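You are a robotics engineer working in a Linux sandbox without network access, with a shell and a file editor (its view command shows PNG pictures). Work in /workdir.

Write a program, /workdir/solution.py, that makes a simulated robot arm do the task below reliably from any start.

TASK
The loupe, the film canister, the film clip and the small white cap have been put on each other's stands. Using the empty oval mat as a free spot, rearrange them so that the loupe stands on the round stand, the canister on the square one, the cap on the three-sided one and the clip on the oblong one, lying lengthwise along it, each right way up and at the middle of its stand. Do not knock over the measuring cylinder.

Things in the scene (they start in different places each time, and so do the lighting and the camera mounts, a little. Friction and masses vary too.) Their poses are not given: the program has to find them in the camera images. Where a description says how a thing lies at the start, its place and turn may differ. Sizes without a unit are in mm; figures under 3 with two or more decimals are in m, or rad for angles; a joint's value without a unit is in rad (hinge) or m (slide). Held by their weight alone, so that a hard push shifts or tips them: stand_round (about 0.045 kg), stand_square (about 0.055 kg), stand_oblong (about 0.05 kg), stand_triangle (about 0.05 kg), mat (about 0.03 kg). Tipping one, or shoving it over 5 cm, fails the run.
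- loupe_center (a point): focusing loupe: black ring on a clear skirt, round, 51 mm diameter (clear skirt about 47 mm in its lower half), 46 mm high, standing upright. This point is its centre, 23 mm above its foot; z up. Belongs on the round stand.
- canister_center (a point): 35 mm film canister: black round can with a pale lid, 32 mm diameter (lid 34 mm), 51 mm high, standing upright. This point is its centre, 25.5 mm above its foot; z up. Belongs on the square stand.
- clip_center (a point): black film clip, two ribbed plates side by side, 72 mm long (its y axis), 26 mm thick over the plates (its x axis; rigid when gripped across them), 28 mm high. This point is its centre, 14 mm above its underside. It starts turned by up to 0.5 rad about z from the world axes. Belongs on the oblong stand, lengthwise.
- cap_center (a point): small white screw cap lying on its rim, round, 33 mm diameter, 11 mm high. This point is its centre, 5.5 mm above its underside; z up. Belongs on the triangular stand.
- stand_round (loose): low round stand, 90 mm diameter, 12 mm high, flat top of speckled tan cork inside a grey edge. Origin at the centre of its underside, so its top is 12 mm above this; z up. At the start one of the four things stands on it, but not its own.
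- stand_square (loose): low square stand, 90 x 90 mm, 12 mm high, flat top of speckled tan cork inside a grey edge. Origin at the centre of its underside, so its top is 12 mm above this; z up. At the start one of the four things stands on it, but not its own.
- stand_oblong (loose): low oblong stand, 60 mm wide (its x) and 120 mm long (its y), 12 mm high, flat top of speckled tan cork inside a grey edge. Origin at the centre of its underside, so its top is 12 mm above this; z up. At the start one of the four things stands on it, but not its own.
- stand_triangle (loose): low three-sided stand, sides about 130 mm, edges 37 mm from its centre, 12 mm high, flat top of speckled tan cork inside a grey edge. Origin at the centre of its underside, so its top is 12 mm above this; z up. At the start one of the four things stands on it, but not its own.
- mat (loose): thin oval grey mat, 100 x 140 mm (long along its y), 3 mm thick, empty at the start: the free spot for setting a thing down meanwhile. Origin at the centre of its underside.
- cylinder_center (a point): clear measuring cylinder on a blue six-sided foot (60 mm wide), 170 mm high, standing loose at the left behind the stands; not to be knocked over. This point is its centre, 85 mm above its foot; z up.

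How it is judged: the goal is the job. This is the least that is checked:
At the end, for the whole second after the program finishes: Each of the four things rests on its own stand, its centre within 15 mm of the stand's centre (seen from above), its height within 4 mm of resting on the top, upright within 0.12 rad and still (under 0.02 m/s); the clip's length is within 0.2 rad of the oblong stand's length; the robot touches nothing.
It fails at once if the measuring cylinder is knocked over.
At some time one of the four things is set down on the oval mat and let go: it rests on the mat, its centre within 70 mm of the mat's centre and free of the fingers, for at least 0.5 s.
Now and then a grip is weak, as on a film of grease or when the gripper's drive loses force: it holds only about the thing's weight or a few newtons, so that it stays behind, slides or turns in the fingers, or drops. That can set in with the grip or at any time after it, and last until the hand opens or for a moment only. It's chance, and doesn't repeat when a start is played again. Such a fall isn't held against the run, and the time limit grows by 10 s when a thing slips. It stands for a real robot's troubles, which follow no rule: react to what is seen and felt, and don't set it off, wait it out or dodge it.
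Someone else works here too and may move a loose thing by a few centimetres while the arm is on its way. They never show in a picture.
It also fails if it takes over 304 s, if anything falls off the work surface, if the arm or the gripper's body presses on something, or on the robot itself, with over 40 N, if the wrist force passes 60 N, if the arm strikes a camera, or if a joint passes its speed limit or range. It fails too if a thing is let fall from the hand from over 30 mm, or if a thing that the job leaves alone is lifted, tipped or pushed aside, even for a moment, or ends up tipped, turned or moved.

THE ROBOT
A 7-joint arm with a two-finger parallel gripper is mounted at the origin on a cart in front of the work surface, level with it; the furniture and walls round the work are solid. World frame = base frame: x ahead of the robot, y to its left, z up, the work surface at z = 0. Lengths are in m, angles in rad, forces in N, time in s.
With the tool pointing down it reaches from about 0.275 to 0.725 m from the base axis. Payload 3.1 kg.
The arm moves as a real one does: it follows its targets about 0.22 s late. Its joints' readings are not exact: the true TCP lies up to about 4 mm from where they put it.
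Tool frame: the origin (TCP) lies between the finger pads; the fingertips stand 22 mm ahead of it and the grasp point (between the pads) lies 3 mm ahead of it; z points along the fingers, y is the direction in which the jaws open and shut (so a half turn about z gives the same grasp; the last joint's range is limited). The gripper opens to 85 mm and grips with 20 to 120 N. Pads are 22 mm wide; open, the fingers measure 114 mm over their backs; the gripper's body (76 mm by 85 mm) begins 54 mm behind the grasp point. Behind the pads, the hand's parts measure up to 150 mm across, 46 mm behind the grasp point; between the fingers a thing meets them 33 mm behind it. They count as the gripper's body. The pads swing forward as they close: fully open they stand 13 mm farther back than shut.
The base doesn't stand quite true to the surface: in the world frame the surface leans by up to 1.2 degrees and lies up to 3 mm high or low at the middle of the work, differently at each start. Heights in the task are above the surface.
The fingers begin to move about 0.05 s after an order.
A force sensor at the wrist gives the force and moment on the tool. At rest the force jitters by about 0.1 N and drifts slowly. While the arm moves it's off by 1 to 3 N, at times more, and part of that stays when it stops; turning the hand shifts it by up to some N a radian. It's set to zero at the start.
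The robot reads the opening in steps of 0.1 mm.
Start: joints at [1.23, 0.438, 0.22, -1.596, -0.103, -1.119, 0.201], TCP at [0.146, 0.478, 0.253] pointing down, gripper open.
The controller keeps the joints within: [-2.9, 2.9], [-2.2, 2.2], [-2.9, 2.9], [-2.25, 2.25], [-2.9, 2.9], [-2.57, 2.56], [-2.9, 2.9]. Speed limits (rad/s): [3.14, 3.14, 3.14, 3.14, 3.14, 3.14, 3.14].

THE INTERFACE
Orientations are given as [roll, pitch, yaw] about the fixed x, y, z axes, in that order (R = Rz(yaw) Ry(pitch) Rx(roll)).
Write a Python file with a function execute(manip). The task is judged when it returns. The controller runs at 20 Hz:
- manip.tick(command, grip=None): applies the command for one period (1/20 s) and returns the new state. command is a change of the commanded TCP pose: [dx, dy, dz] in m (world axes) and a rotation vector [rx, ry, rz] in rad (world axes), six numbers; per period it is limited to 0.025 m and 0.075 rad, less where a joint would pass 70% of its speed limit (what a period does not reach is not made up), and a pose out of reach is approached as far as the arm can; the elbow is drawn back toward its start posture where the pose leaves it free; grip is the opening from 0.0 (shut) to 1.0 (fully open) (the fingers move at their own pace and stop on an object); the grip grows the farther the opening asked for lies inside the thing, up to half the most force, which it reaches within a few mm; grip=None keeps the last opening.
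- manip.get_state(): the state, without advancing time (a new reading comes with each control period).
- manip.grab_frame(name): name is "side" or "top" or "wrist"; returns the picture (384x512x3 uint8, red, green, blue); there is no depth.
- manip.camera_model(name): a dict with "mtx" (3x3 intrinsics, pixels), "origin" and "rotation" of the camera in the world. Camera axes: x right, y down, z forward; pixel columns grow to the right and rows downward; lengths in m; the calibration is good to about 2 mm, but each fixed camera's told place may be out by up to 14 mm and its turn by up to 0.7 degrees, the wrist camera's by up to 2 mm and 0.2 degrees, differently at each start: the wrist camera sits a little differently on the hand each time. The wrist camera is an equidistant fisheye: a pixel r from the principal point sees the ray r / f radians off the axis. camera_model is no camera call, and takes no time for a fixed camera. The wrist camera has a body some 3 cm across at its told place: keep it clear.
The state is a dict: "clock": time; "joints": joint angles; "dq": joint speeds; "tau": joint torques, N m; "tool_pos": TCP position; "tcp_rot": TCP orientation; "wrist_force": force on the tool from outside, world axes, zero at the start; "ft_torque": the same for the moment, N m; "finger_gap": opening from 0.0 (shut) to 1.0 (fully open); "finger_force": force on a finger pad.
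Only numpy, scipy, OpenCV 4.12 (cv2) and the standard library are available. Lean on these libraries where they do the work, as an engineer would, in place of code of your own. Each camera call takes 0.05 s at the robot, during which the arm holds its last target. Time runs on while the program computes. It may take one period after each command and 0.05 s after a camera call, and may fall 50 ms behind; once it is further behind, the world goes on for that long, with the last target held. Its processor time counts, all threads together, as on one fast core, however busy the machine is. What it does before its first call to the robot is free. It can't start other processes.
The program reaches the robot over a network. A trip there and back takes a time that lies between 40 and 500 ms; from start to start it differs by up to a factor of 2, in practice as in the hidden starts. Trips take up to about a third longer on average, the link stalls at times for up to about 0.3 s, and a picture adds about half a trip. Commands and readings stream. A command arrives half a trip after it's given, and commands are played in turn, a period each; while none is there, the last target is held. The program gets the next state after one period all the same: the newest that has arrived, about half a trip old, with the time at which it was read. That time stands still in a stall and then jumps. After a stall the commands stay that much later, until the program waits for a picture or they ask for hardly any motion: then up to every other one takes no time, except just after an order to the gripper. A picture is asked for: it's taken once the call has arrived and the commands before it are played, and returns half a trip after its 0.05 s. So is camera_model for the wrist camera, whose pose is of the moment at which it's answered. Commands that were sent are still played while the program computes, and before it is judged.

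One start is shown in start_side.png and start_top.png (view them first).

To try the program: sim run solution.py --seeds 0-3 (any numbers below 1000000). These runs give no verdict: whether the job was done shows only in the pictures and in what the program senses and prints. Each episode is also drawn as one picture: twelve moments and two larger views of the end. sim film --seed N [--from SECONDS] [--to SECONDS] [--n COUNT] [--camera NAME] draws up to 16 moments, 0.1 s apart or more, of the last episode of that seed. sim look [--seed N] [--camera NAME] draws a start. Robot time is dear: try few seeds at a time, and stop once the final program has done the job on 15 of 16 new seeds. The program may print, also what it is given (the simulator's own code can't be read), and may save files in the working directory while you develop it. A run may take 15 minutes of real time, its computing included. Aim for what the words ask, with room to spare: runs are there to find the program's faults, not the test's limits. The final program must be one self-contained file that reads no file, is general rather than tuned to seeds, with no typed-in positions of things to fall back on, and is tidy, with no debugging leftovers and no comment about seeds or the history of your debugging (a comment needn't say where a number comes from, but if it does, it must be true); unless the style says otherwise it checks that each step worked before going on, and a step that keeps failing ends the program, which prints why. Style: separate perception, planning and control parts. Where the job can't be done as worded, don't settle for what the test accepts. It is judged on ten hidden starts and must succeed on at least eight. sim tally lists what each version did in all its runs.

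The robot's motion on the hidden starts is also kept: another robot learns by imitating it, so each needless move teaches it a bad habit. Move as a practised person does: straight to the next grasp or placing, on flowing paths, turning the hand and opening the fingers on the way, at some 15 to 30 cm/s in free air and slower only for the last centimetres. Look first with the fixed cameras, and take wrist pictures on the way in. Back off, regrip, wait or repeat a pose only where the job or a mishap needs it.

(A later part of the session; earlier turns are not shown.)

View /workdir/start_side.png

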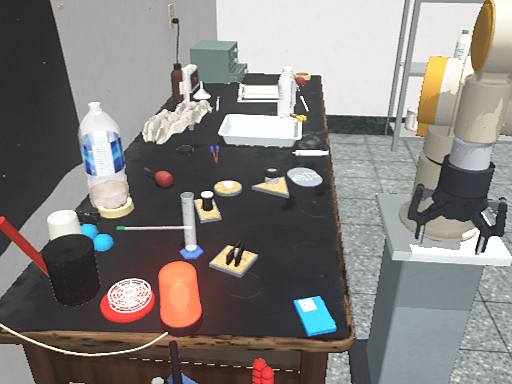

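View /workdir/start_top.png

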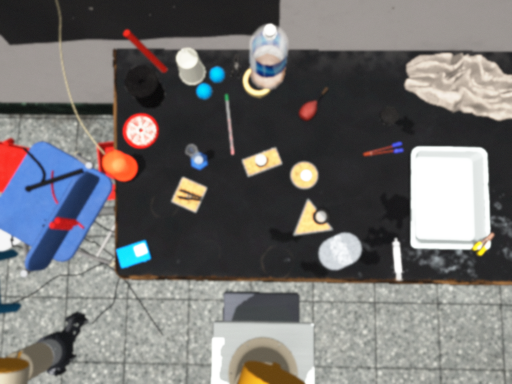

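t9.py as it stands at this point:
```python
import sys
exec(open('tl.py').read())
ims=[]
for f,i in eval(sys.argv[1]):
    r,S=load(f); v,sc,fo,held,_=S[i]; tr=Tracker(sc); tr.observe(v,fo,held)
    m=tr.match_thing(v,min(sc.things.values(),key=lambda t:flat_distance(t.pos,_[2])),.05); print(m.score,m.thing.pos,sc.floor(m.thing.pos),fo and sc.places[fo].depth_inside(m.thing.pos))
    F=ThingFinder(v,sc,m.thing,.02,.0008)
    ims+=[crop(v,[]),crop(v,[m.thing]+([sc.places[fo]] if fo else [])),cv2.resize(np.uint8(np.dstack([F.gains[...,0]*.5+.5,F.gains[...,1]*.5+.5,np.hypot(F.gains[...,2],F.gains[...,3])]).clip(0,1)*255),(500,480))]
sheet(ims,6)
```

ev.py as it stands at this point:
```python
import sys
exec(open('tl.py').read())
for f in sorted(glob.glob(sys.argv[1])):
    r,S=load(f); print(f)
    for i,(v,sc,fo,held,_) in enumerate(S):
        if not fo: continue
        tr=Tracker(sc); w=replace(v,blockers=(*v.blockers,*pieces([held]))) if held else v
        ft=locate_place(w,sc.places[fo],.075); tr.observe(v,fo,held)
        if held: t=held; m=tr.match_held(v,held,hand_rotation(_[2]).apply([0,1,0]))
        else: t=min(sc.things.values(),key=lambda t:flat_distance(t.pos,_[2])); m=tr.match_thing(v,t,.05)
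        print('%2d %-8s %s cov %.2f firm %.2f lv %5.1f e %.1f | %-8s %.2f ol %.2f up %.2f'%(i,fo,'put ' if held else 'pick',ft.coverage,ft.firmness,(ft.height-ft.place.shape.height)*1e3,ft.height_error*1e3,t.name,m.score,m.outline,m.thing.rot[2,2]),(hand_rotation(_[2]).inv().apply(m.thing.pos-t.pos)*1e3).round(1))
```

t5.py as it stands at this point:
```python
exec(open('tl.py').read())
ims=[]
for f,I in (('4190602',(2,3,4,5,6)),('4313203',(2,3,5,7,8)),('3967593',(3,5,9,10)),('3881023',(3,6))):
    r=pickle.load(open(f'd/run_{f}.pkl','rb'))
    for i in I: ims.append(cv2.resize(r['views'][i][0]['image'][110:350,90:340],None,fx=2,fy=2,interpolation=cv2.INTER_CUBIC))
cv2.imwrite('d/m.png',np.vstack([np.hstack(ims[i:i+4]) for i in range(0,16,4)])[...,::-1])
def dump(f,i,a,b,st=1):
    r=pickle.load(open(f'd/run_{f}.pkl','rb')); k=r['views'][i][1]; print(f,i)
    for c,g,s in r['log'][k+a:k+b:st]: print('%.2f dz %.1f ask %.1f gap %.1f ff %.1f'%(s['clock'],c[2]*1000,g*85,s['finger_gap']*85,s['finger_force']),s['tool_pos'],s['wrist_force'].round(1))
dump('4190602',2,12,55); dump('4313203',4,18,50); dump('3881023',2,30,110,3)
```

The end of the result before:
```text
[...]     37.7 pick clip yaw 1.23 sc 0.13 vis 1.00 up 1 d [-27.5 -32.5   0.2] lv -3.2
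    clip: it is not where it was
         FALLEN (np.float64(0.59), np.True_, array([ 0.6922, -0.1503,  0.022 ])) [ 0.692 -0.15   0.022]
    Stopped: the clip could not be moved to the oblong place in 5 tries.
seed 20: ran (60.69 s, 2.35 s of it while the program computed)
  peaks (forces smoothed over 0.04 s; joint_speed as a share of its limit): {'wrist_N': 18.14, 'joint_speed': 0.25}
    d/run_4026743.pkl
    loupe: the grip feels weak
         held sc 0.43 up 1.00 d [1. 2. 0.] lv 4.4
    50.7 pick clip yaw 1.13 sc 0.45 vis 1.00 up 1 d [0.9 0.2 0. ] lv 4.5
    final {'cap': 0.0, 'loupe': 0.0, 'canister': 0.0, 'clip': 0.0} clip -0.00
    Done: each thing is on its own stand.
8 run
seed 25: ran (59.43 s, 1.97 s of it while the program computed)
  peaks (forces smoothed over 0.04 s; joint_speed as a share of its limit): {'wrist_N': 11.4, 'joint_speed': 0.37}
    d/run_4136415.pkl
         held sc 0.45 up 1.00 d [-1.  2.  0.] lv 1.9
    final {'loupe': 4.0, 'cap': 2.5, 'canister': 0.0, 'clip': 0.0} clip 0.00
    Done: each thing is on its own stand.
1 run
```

```bash
cd /workdir; mkdir -p d/f; mv d/run_* d/f; grep -A16 -E '^seed 1[36]:' d/log1.txt; sed -i 's/m=tr.match_thing(v,min/m=tr.match_held(v,held,hand_rotation(_[2]).apply([0,1,0]),False) if held else tr.match_thing(v,min/; s/crop(v,\[\]),/crop(v,[held] if held else []),/; s/print(m.score,/print(m.score,m.outline,held and (m.thing.pos-held.pos,m.thing.rot[2,2],ThingFinder(v,sc,held,.007,.001).match(held.rot).score),/' t9.py; sed -i 's/apply(\[0,1,0\]))/apply([0,1,0]),False)/' ev.py; python3 t9.py "[('d/f/run_%s.pkl'%a,b) for a,b in [(3822815,2),(3822815,4),(3921651,1),(3921651,3),(3750359,3),(3750359,5)]]"; grep -A12 'seed 14:' d/log1.txt
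```

View /workdir/d/m.png

```text
seed 13: ran (60.5 s, 1.39 s of it while the program computed)
  peaks (forces smoothed over 0.04 s; joint_speed as a share of its limit): {'wrist_N': 25.78, 'joint_speed': 0.36}
  printed:
    d/run_4290565.pkl
    7.7 pick canister yaw -0.30 sc 0.86 vis 1.00 up 1 d [-20.9  -9.6  -4. ] lv -4.0
         held sc 0.84 up 1.00 d [-1.  0.  0.] lv 0.6
         MOVED round [  9.  14. -11.]
    18.7 pick clip yaw -1.57 sc 0.65 vis 1.00 up 1 d [ 10.6  12.  -10.8] lv -14.3
         held sc 0.62 up 1.00 d [2. 1. 0.] lv -2.4
    30.0 pick loupe yaw -1.32 sc 0.77 vis 1.00 up 1 d [6.1 6.9 3.6] lv -4.2
         held sc 0.74 up 1.00 d [-1.  1.  0.] lv -5.6
    39.5 pick cap yaw -1.32 sc 0.77 vis 1.00 up 1 d [-0.1  2.2  1.9] lv 0.0
         held sc 0.77 up 1.00 d [-1. -1.  0.] lv -2.0
    48.9 pick canister yaw -1.32 sc 0.75 vis 1.00 up 1 d [1.3 1.8 0.9] lv 2.0
         held sc 0.84 up 1.00 d [-1. -1.  0.] lv 0.4
         looks loupe top True
         looks clip top True
--
seed 16: ran (61.26 s, 1.75 s of it while the program computed)
  peaks (forces smoothed over 0.04 s; joint_speed as a share of its limit): {'wrist_N': 32.16, 'joint_speed': 0.32}
  printed:
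    d/run_3851392.pkl
    6.1 pick canister yaw 1.27 sc 0.86 vis 1.00 up 1 d [ 5.4 10.   2. ] lv 2.0
         held sc 0.83 up 1.00 d [0. 0. 0.] lv 3.5
    14.2 pick clip yaw 1.69 sc 0.62 vis 1.00 up 1 d [3.4 2.  0.1] lv 2.6
         held sc 0.60 up 1.00 d [-1.  1.  0.] lv 1.1
    22.6 pick canister yaw 1.73 sc 0.79 vis 1.00 up 1 d [-0.8 -1.6  1.1] lv 4.6
         held sc 0.80 up 1.00 d [0. 2. 0.] lv 2.5
    31.2 pick loupe yaw 1.73 sc 0.70 vis 1.00 up 1 d [0.6 3.6 1.8] lv 5.2
         held sc 0.75 up 1.00 d [-1.  1.  0.] lv 4.2
    40.4 pick cap yaw 1.73 sc 0.78 vis 1.00 up 1 d [ 0.9  0.2 -1.2] lv 0.2
         held sc 0.70 up 1.00 d [1. 2. 0.] lv 4.9
         release ok 1 grip 59.0 N press 30.8
    50.4 pick loupe yaw 1.73 sc 0.86 vis 1.00 up 1 d [-0.5  1.2  0.2] lv 4.5
         held sc 0.73 up 1.00 d [ 0. -1.  0.] lv -0.1
0.0373715340707121 0.47300315 None [ 0.6925 -0.1505  0.0221] 0.008086151246620687 0.03798331542167602
0.09905794482954301 0.06639175 None [ 0.6626 -0.1818  0.0223] 0.00826981149829091 -0.005262561925819231
0.8579004772364824 0.61320704 (array([-0.004, -0.003, -0.024]), np.float64(1.0), np.float64(0.30589035017256927)) [0.4559 0.0524 0.0296] 0.001127144188702276 0.043718463897705076
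0.26742021433200264 0.534684 None [ 0.6546 -0.1043  0.0201] 0.006107038152272362 0.040605392456054684
0.6435277956163876 0.35321522 (array([0.   , 0.001, 0.   ]), np.float64(0.9999999999999999), np.float64(0.6435277956163876)) [0.3983 0.3004 0.0523] 0.007617758522040849 0.029786882400512697
0.6934792835610042 0.5124113 (array([ 0.001,  0.001, -0.004]), np.float64(1.0), np.float64(0.6182122244928517)) [ 0.4793 -0.2417  0.0601] 0.01081076020024203 0.03888459750342954
seed 14: ran (57.29 s, 2.02 s of it while the program computed)
  peaks (forces smoothed over 0.04 s; joint_speed as a share of its limit): {'wrist_N': 11.39, 'joint_speed': 0.25}
  printed:
    d/run_3750359.pkl
    5.0 pick canister yaw 0.40 sc 0.90 vis 0.99 up 1 d [  0.8 -14.1  -4.6] lv -4.7
         held sc 0.86 up 1.00 d [-1. -1.  0.] lv -2.4
    14.8 pick clip yaw -1.05 sc 0.74 vis 1.00 up 1 d [-7.8  8.4  0.1] lv -1.2
         held sc 0.64 up 1.00 d [0. 1. 0.] lv -4.4
    25.9 pick loupe yaw 1.21 sc 0.53 vis 1.00 up 1 d [ 1.7 -2.   0.7] lv -2.3
         held sc 0.69 up 1.00 d [ 1.  1. -4.] lv -1.2
    loupe: it may have shifted in the hand
         FALLEN (np.float64(0.73), np.True_, array([ 0.4822, -0.2527,  0.0338])) [ 0.4797 -0.2476  0.0338]
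    37.9 pick cap yaw 1.21 sc 0.75 vis 1.00 up 1 d [2.  2.  0.9] lv -0.7
```

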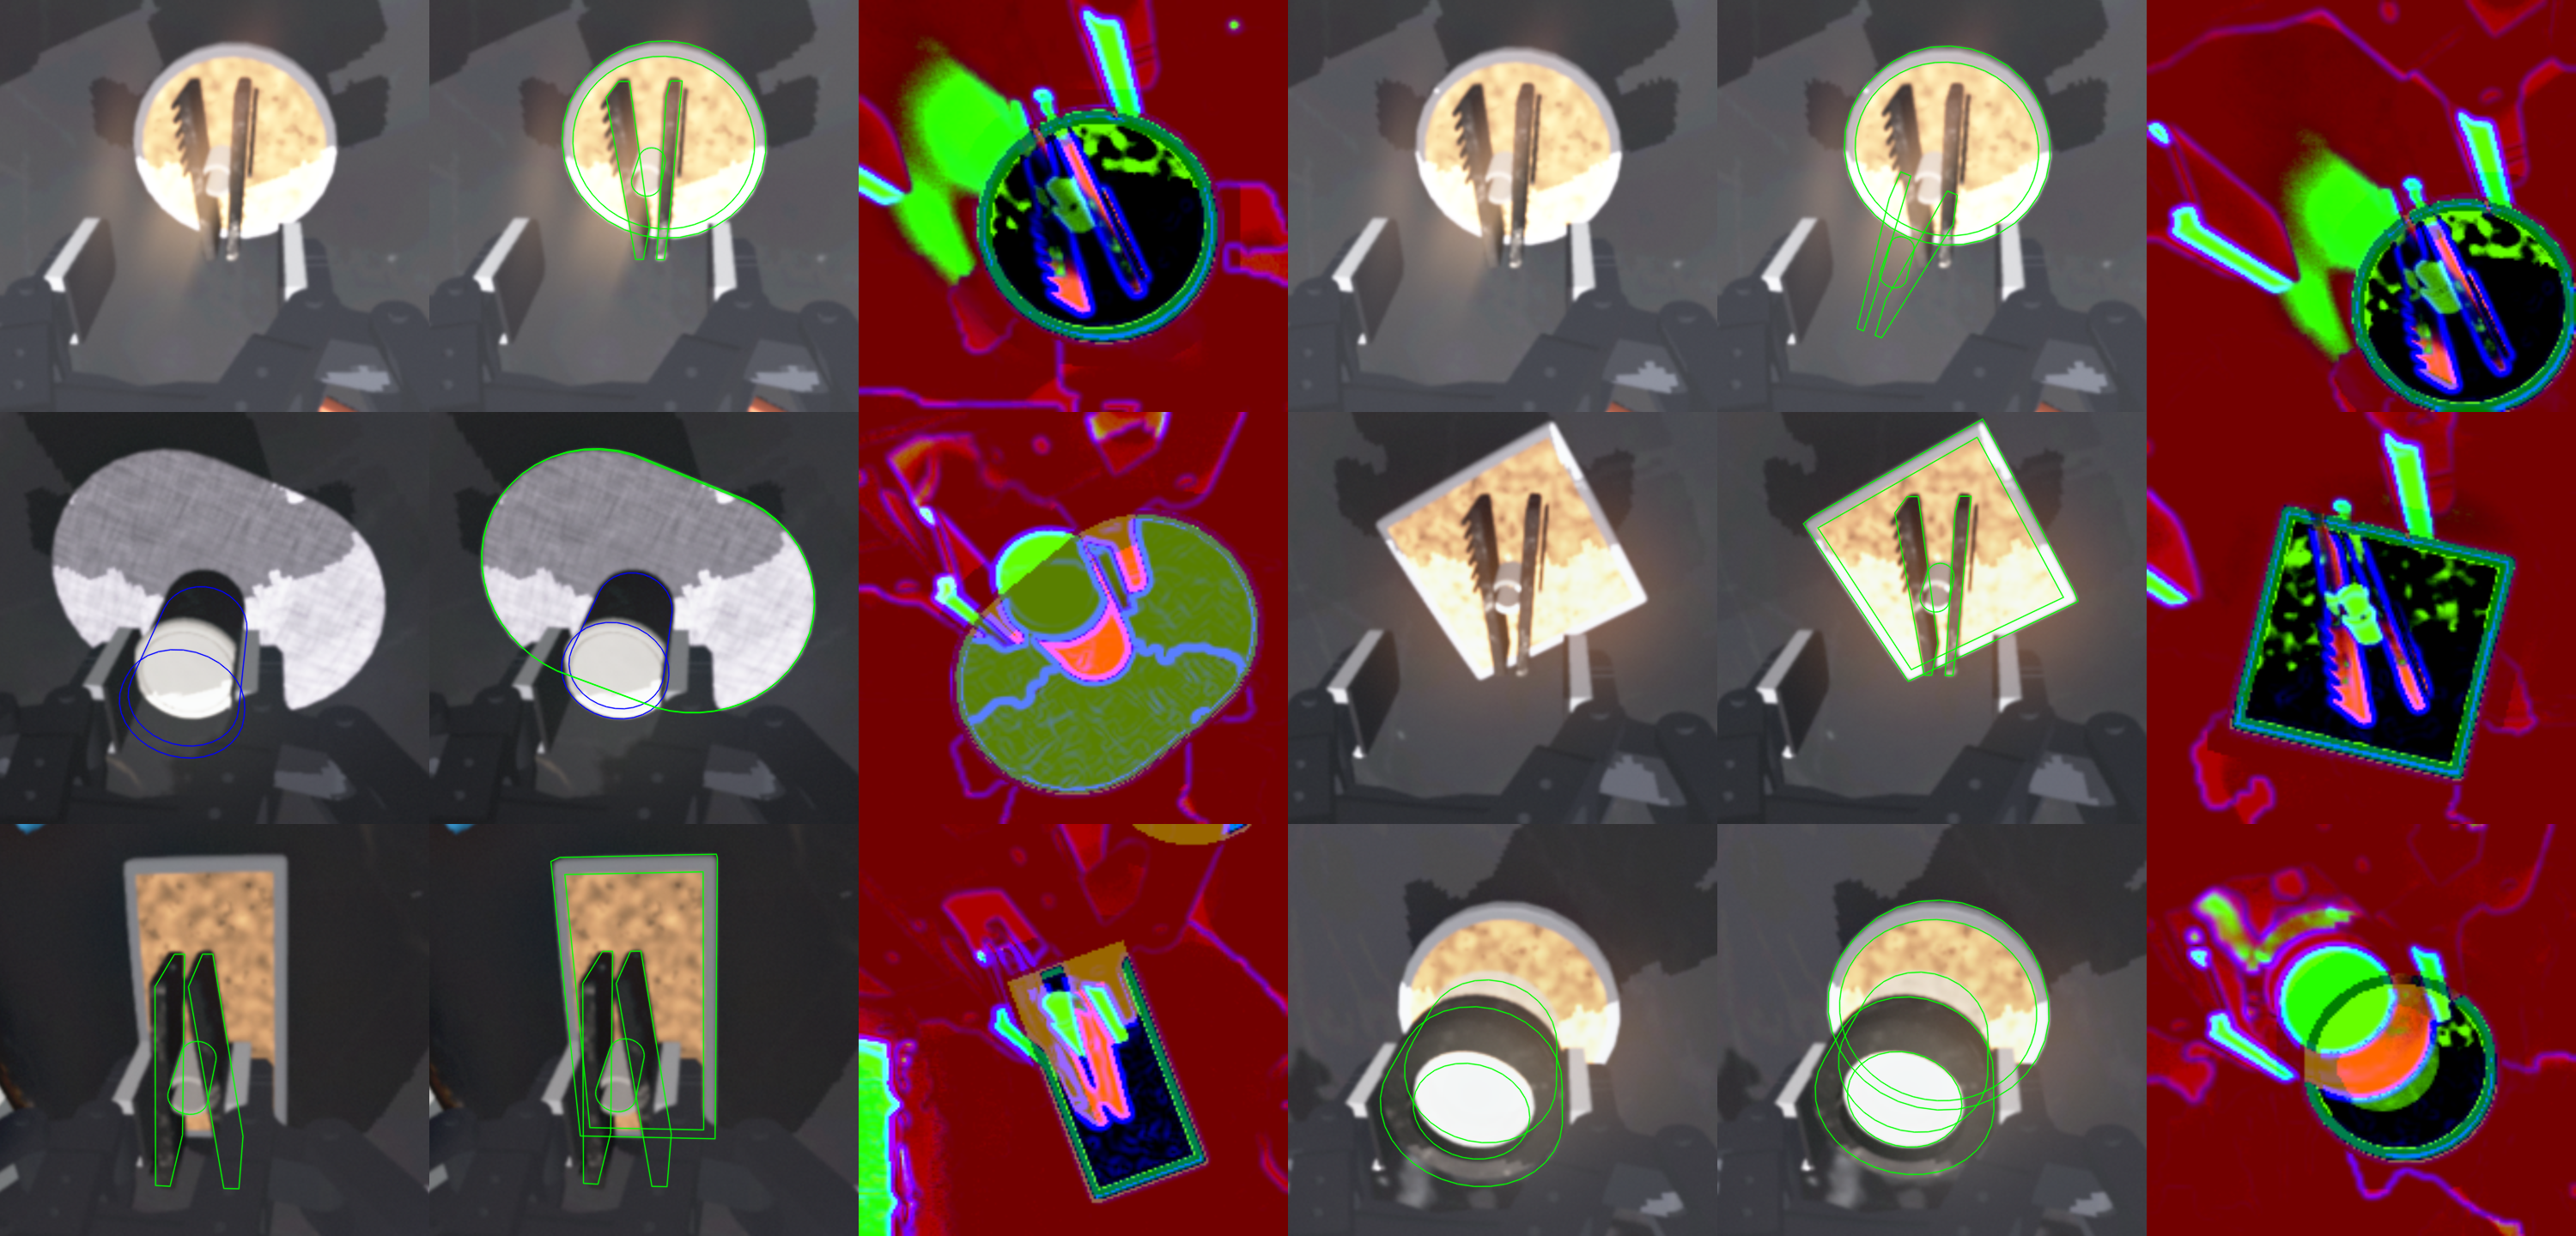

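```bash
cd /workdir; python3 - <<'E'
exec(open('tl.py').read())
def pr(L):
  for c,g,s in L: print('%.2f'%s['clock'],(c[[0,1,2,5]]*1000).round(1),'ask %.1f gap %.1f ff %.1f'%(g*85,s['finger_gap']*85,s['finger_force']),s['tool_pos'],s['wrist_force'].round(1))
r,S=load('d/f/run_4290565.pkl'); v,sc,fo,held,w=S[2]; pr(r['log'][w[1]-9:w[1]+4]); print(w[2],w[3])
f=locate_place(v,sc.places[fo],.075); print(f); ims=[ov(v,[f.place],2)]
for fn in glob.glob('d/f/*'):
    r,S=load(fn); print(fn,[round(float(abs(s[4][3]['dq']).max()),2) for s in S])
r,S=load('d/f/run_3851392.pkl'); pr(r['log'][S[8][4][1]+20:S[8][4][1]+62:2]);print(); pr(r['log'][S[9][4][1]+14:S[9][4][1]+34]); ims.append(ov(S[9][0],[S[9][3]],2))
sheet(ims,2)
E
```

View /workdir/d/m.png

```text
17.33 [ 0.2 -0.6 -0.6 -0.9] ask 53.0 gap 53.0 ff 0.0 [ 0.5692 -0.116   0.1062] [1.6 0.1 0.4]
17.38 [ 0.  -0.1 -0.3 -0.1] ask 53.0 gap 53.0 ff 0.0 [ 0.5723 -0.1282  0.1062] [ 1.4  0.3 -0.4]
17.43 [0. 0. 0. 0.] ask 53.0 gap 53.0 ff 0.0 [ 0.5754 -0.1405  0.1061] [ 0.8 -0.3  0. ]
17.48 [0. 0. 0. 0.] ask 53.0 gap 53.0 ff 0.0 [ 0.5785 -0.1527  0.1061] [0.8 0.1 0.6]
17.52 [0. 0. 0. 0.] ask 53.0 gap 53.0 ff 0.0 [ 0.5805 -0.1608  0.1061] [ 0.5 -0.4 -0.4]
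17.53 [0. 0. 0. 0.] ask 53.0 gap 53.0 ff 0.0 [ 0.5816 -0.1649  0.1061] [ 0.1 -0.5  0. ]
17.58 [0. 0. 0. 0.] ask 53.0 gap 53.0 ff 0.0 [ 0.5847 -0.1771  0.106 ] [ 1.   0.5 -0.4]
17.63 [0. 0. 0. 0.] ask 53.0 gap 53.0 ff 0.0 [ 0.5878 -0.1893  0.106 ] [ 0.6 -0.2  0.5]
17.68 [0. 0. 0. 0.] ask 53.0 gap 53.0 ff 0.0 [ 0.5909 -0.2015  0.106 ] [ 1.2  0.2 -0. ]
18.89 [ 0.   0.  -0.3 -0.1] ask 53.0 gap 53.0 ff 0.0 [ 0.6112 -0.2789  0.0971] [0.6 0.  0.4]
18.94 [ 0.1  0.1 -1.3 -0.6] ask 53.0 gap 53.0 ff 0.0 [ 0.611  -0.2788  0.097 ] [ 1.  -0.   0.2]
18.99 [ 0.3  0.4 -2.8 -2.7] ask 53.0 gap 53.0 ff 0.0 [ 0.6107 -0.2787  0.0967] [ 0.8  0.  -0.1]
19.04 [ 0.9  1.  -4.3 -6.8] ask 53.0 gap 53.0 ff 0.0 [ 0.6105 -0.2786  0.0965] [ 0.6 -0.2 -0. ]
[ 0.6103 -0.2788  0.0963 -1.5708  0.    ] {'clock': 18.725, 'joints': array([-0.4691,  0.992 ,  0.2725, -1.0384, -0.2528, -1.1365,  1.3609]), 'dq': array([-0.0059,  0.0006,  0.0102, -0.0019, -0.0083,  0.0003,  0.007 ]), 'tau': array([-16.0755, -76.3269,   1.4739,  15.8147,  -5.5136,  -3.0873,   0.6031]), 'tool_pos': array([ 0.6111, -0.2788,  0.0971]), 'tcp_rot': array([-3.138 , -0.003 , -1.5706]), 'wrist_force': array([ 0.9189, -0.0486,  0.0541]), 'ft_torque': array([ 0.013 ,  0.0077, -0.0228]), 'finger_force': 0.0, 'finger_gap': 0.6231615925058547}
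PlaceFit(place=Place(name='round', pos=array([ 0.6211, -0.2699,  0.0109]), yaw=np.float64(0.0)), coverage=np.float64(0.3541666666666667), firmness=np.float64(0.1143106053711721), height=np.float64(-0.002341237129165119), height_error=np.float64(0.002074112467156645))
d/f/run_3921651.pkl [0.0, 0.0, 0.02, 0.01, 0.02, 0.01, 0.0, 0.01, 0.01, 0.0, 0.01, 0.01, 0.01, 0.0]
d/f/run_4290565.pkl [0.01, 0.01, 0.01, 0.0, 0.0, 0.0, 0.01, 0.01, 0.0, 0.01, 0.0]
d/f/run_3626795.pkl [0.02, 0.01, 0.0, 0.01, 0.01, 0.0, 0.01, 0.02, 0.01, 0.0, 0.0]
d/f/run_4026743.pkl [0.02, 0.01, 0.02, 0.02, 0.01, 0.01, 0.01, 0.01, 0.01, 0.01, 0.01, 0.01, 0.01]
d/f/run_3991809.pkl [0.01, 0.0, 0.01, 0.02, 0.01, 0.01, 0.01, 0.02, 0.01, 0.0, 0.01]
d/f/run_3750359.pkl [0.03, 0.01, 0.02, 0.02, 0.01, 0.01, 0.0, 0.01, 0.0, 0.01, 0.01, 0.0]
d/f/run_3822815.pkl [0.01, 0.0, 0.01, 0.0, 0.0, 0.01, 0.0, 0.01, 0.0, 0.01, 0.0, 0.0]
d/f/run_4136415.pkl [0.0, 0.0, 0.0, 0.0, 0.02, 0.01, 0.02, 0.0, 0.0, 0.02, 0.01]
d/f/run_3851392.pkl [0.01, 0.01, 0.01, 0.0, 0.0, 0.01, 0.01, 0.0, 0.01, 0.01, 0.0, 0.01, 0.0]
41.52 [0.  0.  1.8 0. ] ask 21.0 gap 63.0 ff 0.0 [0.5914 0.263  0.0549] [ 0.1 -0.5 -0.2]
41.58 [0. 0. 0. 0.] ask 21.0 gap 63.0 ff 0.0 [0.5916 0.2627 0.0505] [ 0.2  0.2 -0.2]
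41.67 [0. 0. 0. 0.] ask 21.0 gap 63.0 ff 0.0 [0.5919 0.2627 0.044 ] [ 0.5  0.2 -0.3]
41.83 [0. 0. 0. 0.] ask 21.0 gap 63.0 ff 0.0 [0.5922 0.2626 0.0386] [-0.2  0.1 -0.1]
41.90 [0. 0. 0. 0.] ask 21.0 gap 59.5 ff 0.0 [0.5923 0.2626 0.0375] [ 0.3 -0.3  0. ]
42.02 [0. 0. 0. 0.] ask 21.0 gap 41.2 ff 0.0 [0.5923 0.2626 0.0372] [0.2 0.  0.5]
42.12 [0. 0. 0. 0.] ask 21.0 gap 28.5 ff 60.7 [0.5925 0.2626 0.0376] [-3.5 -1.8  4.4]
42.20 [0.  0.  1.3 0. ] ask 21.0 gap 28.2 ff 59.6 [0.5927 0.2628 0.0376] [0.  0.8 7.3]
42.31 [0.  0.  4.9 0. ] ask 21.0 gap 28.2 ff 59.5 [0.5928 0.2628 0.0376] [-0.3  1.   6.8]
42.40 [0.  0.  8.4 0. ] ask 21.0 gap 28.2 ff 59.5 [0.5928 0.2628 0.0376] [-0.5  1.   6.7]
42.49 [-0.3 -1.3  8.7  0. ] ask 21.0 gap 28.2 ff 59.6 [0.5928 0.2627 0.0376] [-0.7  1.3  7.2]
42.62 [-1.5 -6.   6.1  0. ] ask 21.0 gap 28.2 ff 59.7 [0.5927 0.2627 0.0376] [-0.1  1.8  8. ]
42.69 [ -2.7 -11.1   3.3   0. ] ask 21.0 gap 28.2 ff 59.7 [0.5928 0.2627 0.0376] [-0.2  1.8  8.1]
42.79 [ -3.2 -12.8   0.8   0. ] ask 21.0 gap 28.2 ff 59.1 [0.5916 0.2619 0.038 ] [ 0.1 -0.  -1. ]
42.91 [ -3.2 -12.9   0.    0. ] ask 21.0 gap 28.2 ff 59.1 [0.5904 0.2622 0.0474] [ 0.6 -0.7 -0.6]
43.01 [ -3.2 -12.9   0.    0. ] ask 21.0 gap 28.2 ff 59.1 [0.5897 0.2634 0.0622] [-0.3  0.5  0.4]
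43.12 [ -3.2 -12.9   0.    0. ] ask 21.0 gap 28.2 ff 59.1 [0.5915 0.261  0.0793] [0.9 0.8 0.2]
43.22 [ -3.2 -12.9   0.    0. ] ask 21.0 gap 28.2 ff 59.1 [0.5913 0.2535 0.0927] [2.  1.7 0.7]
43.32 [ -3.2 -12.9   0.    0. ] ask 21.0 gap 28.2 ff 59.1 [0.5842 0.236  0.1   ] [-0.3 -0.1  0.4]
43.38 [ -3.2 -12.9   0.    0. ] ask 21.0 gap 28.2 ff 59.1 [0.5815 0.2213 0.1035] [-0.  -0.2  0.7]
43.47 [ -3.2 -12.9   0.    0. ] ask 21.0 gap 28.2 ff 59.1 [0.5772 0.2015 0.1061] [0.2 0.3 0.4]

46.93 [0. 0. 0. 0.] ask 21.0 gap 26.4 ff 59.0 [ 0.4545 -0.2973  0.0668] [-0.1  0.2  0.8]
46.98 [0. 0. 0. 0.] ask 21.0 gap 26.4 ff 59.0 [ 0.4544 -0.2977  0.0636] [0.5 0.3 0.4]
47.07 [0. 0. 0. 0.] ask 21.0 gap 26.4 ff 59.0 [ 0.4537 -0.2987  0.0576] [-0.1  0.1  0.1]
47.12 [0. 0. 0. 0.] ask 21.0 gap 26.4 ff 59.0 [ 0.4534 -0.299   0.0544] [ 0.5 -0.2 -0.1]
47.17 [0. 0. 0. 0.] ask 63.0 gap 26.4 ff 59.0 [ 0.4533 -0.2993  0.0517] [ 0.3  0.2 -0.4]
47.22 [0. 0. 0. 0.] ask 63.0 gap 26.4 ff 59.0 [ 0.4533 -0.2996  0.0495] [0.2 0.2 0.1]
47.27 [0. 0. 0. 0.] ask 63.0 gap 26.4 ff 59.0 [ 0.4532 -0.3     0.0476] [-0.2 -0.  -0.5]
47.32 [0. 0. 0. 0.] ask 63.0 gap 26.4 ff 61.5 [ 0.4531 -0.3003  0.0463] [-1.2  4.  19.2]
47.35 [0. 0. 0. 0.] ask 63.0 gap 26.4 ff 62.2 [ 0.4536 -0.3009  0.0463] [-0.3  1.2 12.9]
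47.40 [0. 0. 0. 0.] ask 63.0 gap 26.4 ff 64.7 [ 0.4538 -0.3014  0.0461] [-2.2  5.4 26.3]
47.45 [0. 0. 0. 0.] ask 63.0 gap 26.4 ff 65.8 [ 0.4539 -0.3017  0.046 ] [-2.8  6.4 29.8]
47.48 [0. 0. 0. 0.] ask 63.0 gap 26.4 ff 66.1 [ 0.454  -0.3018  0.046 ] [-2.8  6.7 31.1]
47.52 [0. 0. 0. 0.] ask 63.0 gap 27.0 ff 50.5 [ 0.4542 -0.3021  0.0459] [-2.5  4.1 20.1]
47.58 [0. 0. 0. 0.] ask 63.0 gap 33.6 ff 0.0 [ 0.454  -0.3021  0.0445] [0.3 0.1 0.1]
47.67 [0. 0. 0. 0.] ask 63.0 gap 47.1 ff 0.0 [ 0.4535 -0.302   0.0433] [ 0.8 -0.4  0.2]
47.72 [0.  0.  0.3 0. ] ask 63.0 gap 54.4 ff 0.0 [ 0.4532 -0.3018  0.0431] [-0.1  0.1  0.1]
47.77 [0.  0.  1.3 0. ] ask 63.0 gap 61.5 ff 0.0 [ 0.4529 -0.3019  0.0429] [ 0.3 -0.2  0. ]
47.82 [0.  0.  2.9 0. ] ask 63.0 gap 63.0 ff 0.0 [ 0.4529 -0.3022  0.0431] [ 0.4 -0.   0.5]
47.87 [0.  0.  4.9 0. ] ask 63.0 gap 63.0 ff 0.0 [ 0.4529 -0.3022  0.043 ] [0.4 0.  0.4]
47.92 [0.  0.  6.7 0. ] ask 63.0 gap 63.0 ff 0.0 [ 0.4527 -0.3022  0.043 ] [ 0.2 -0.   0.3]
```

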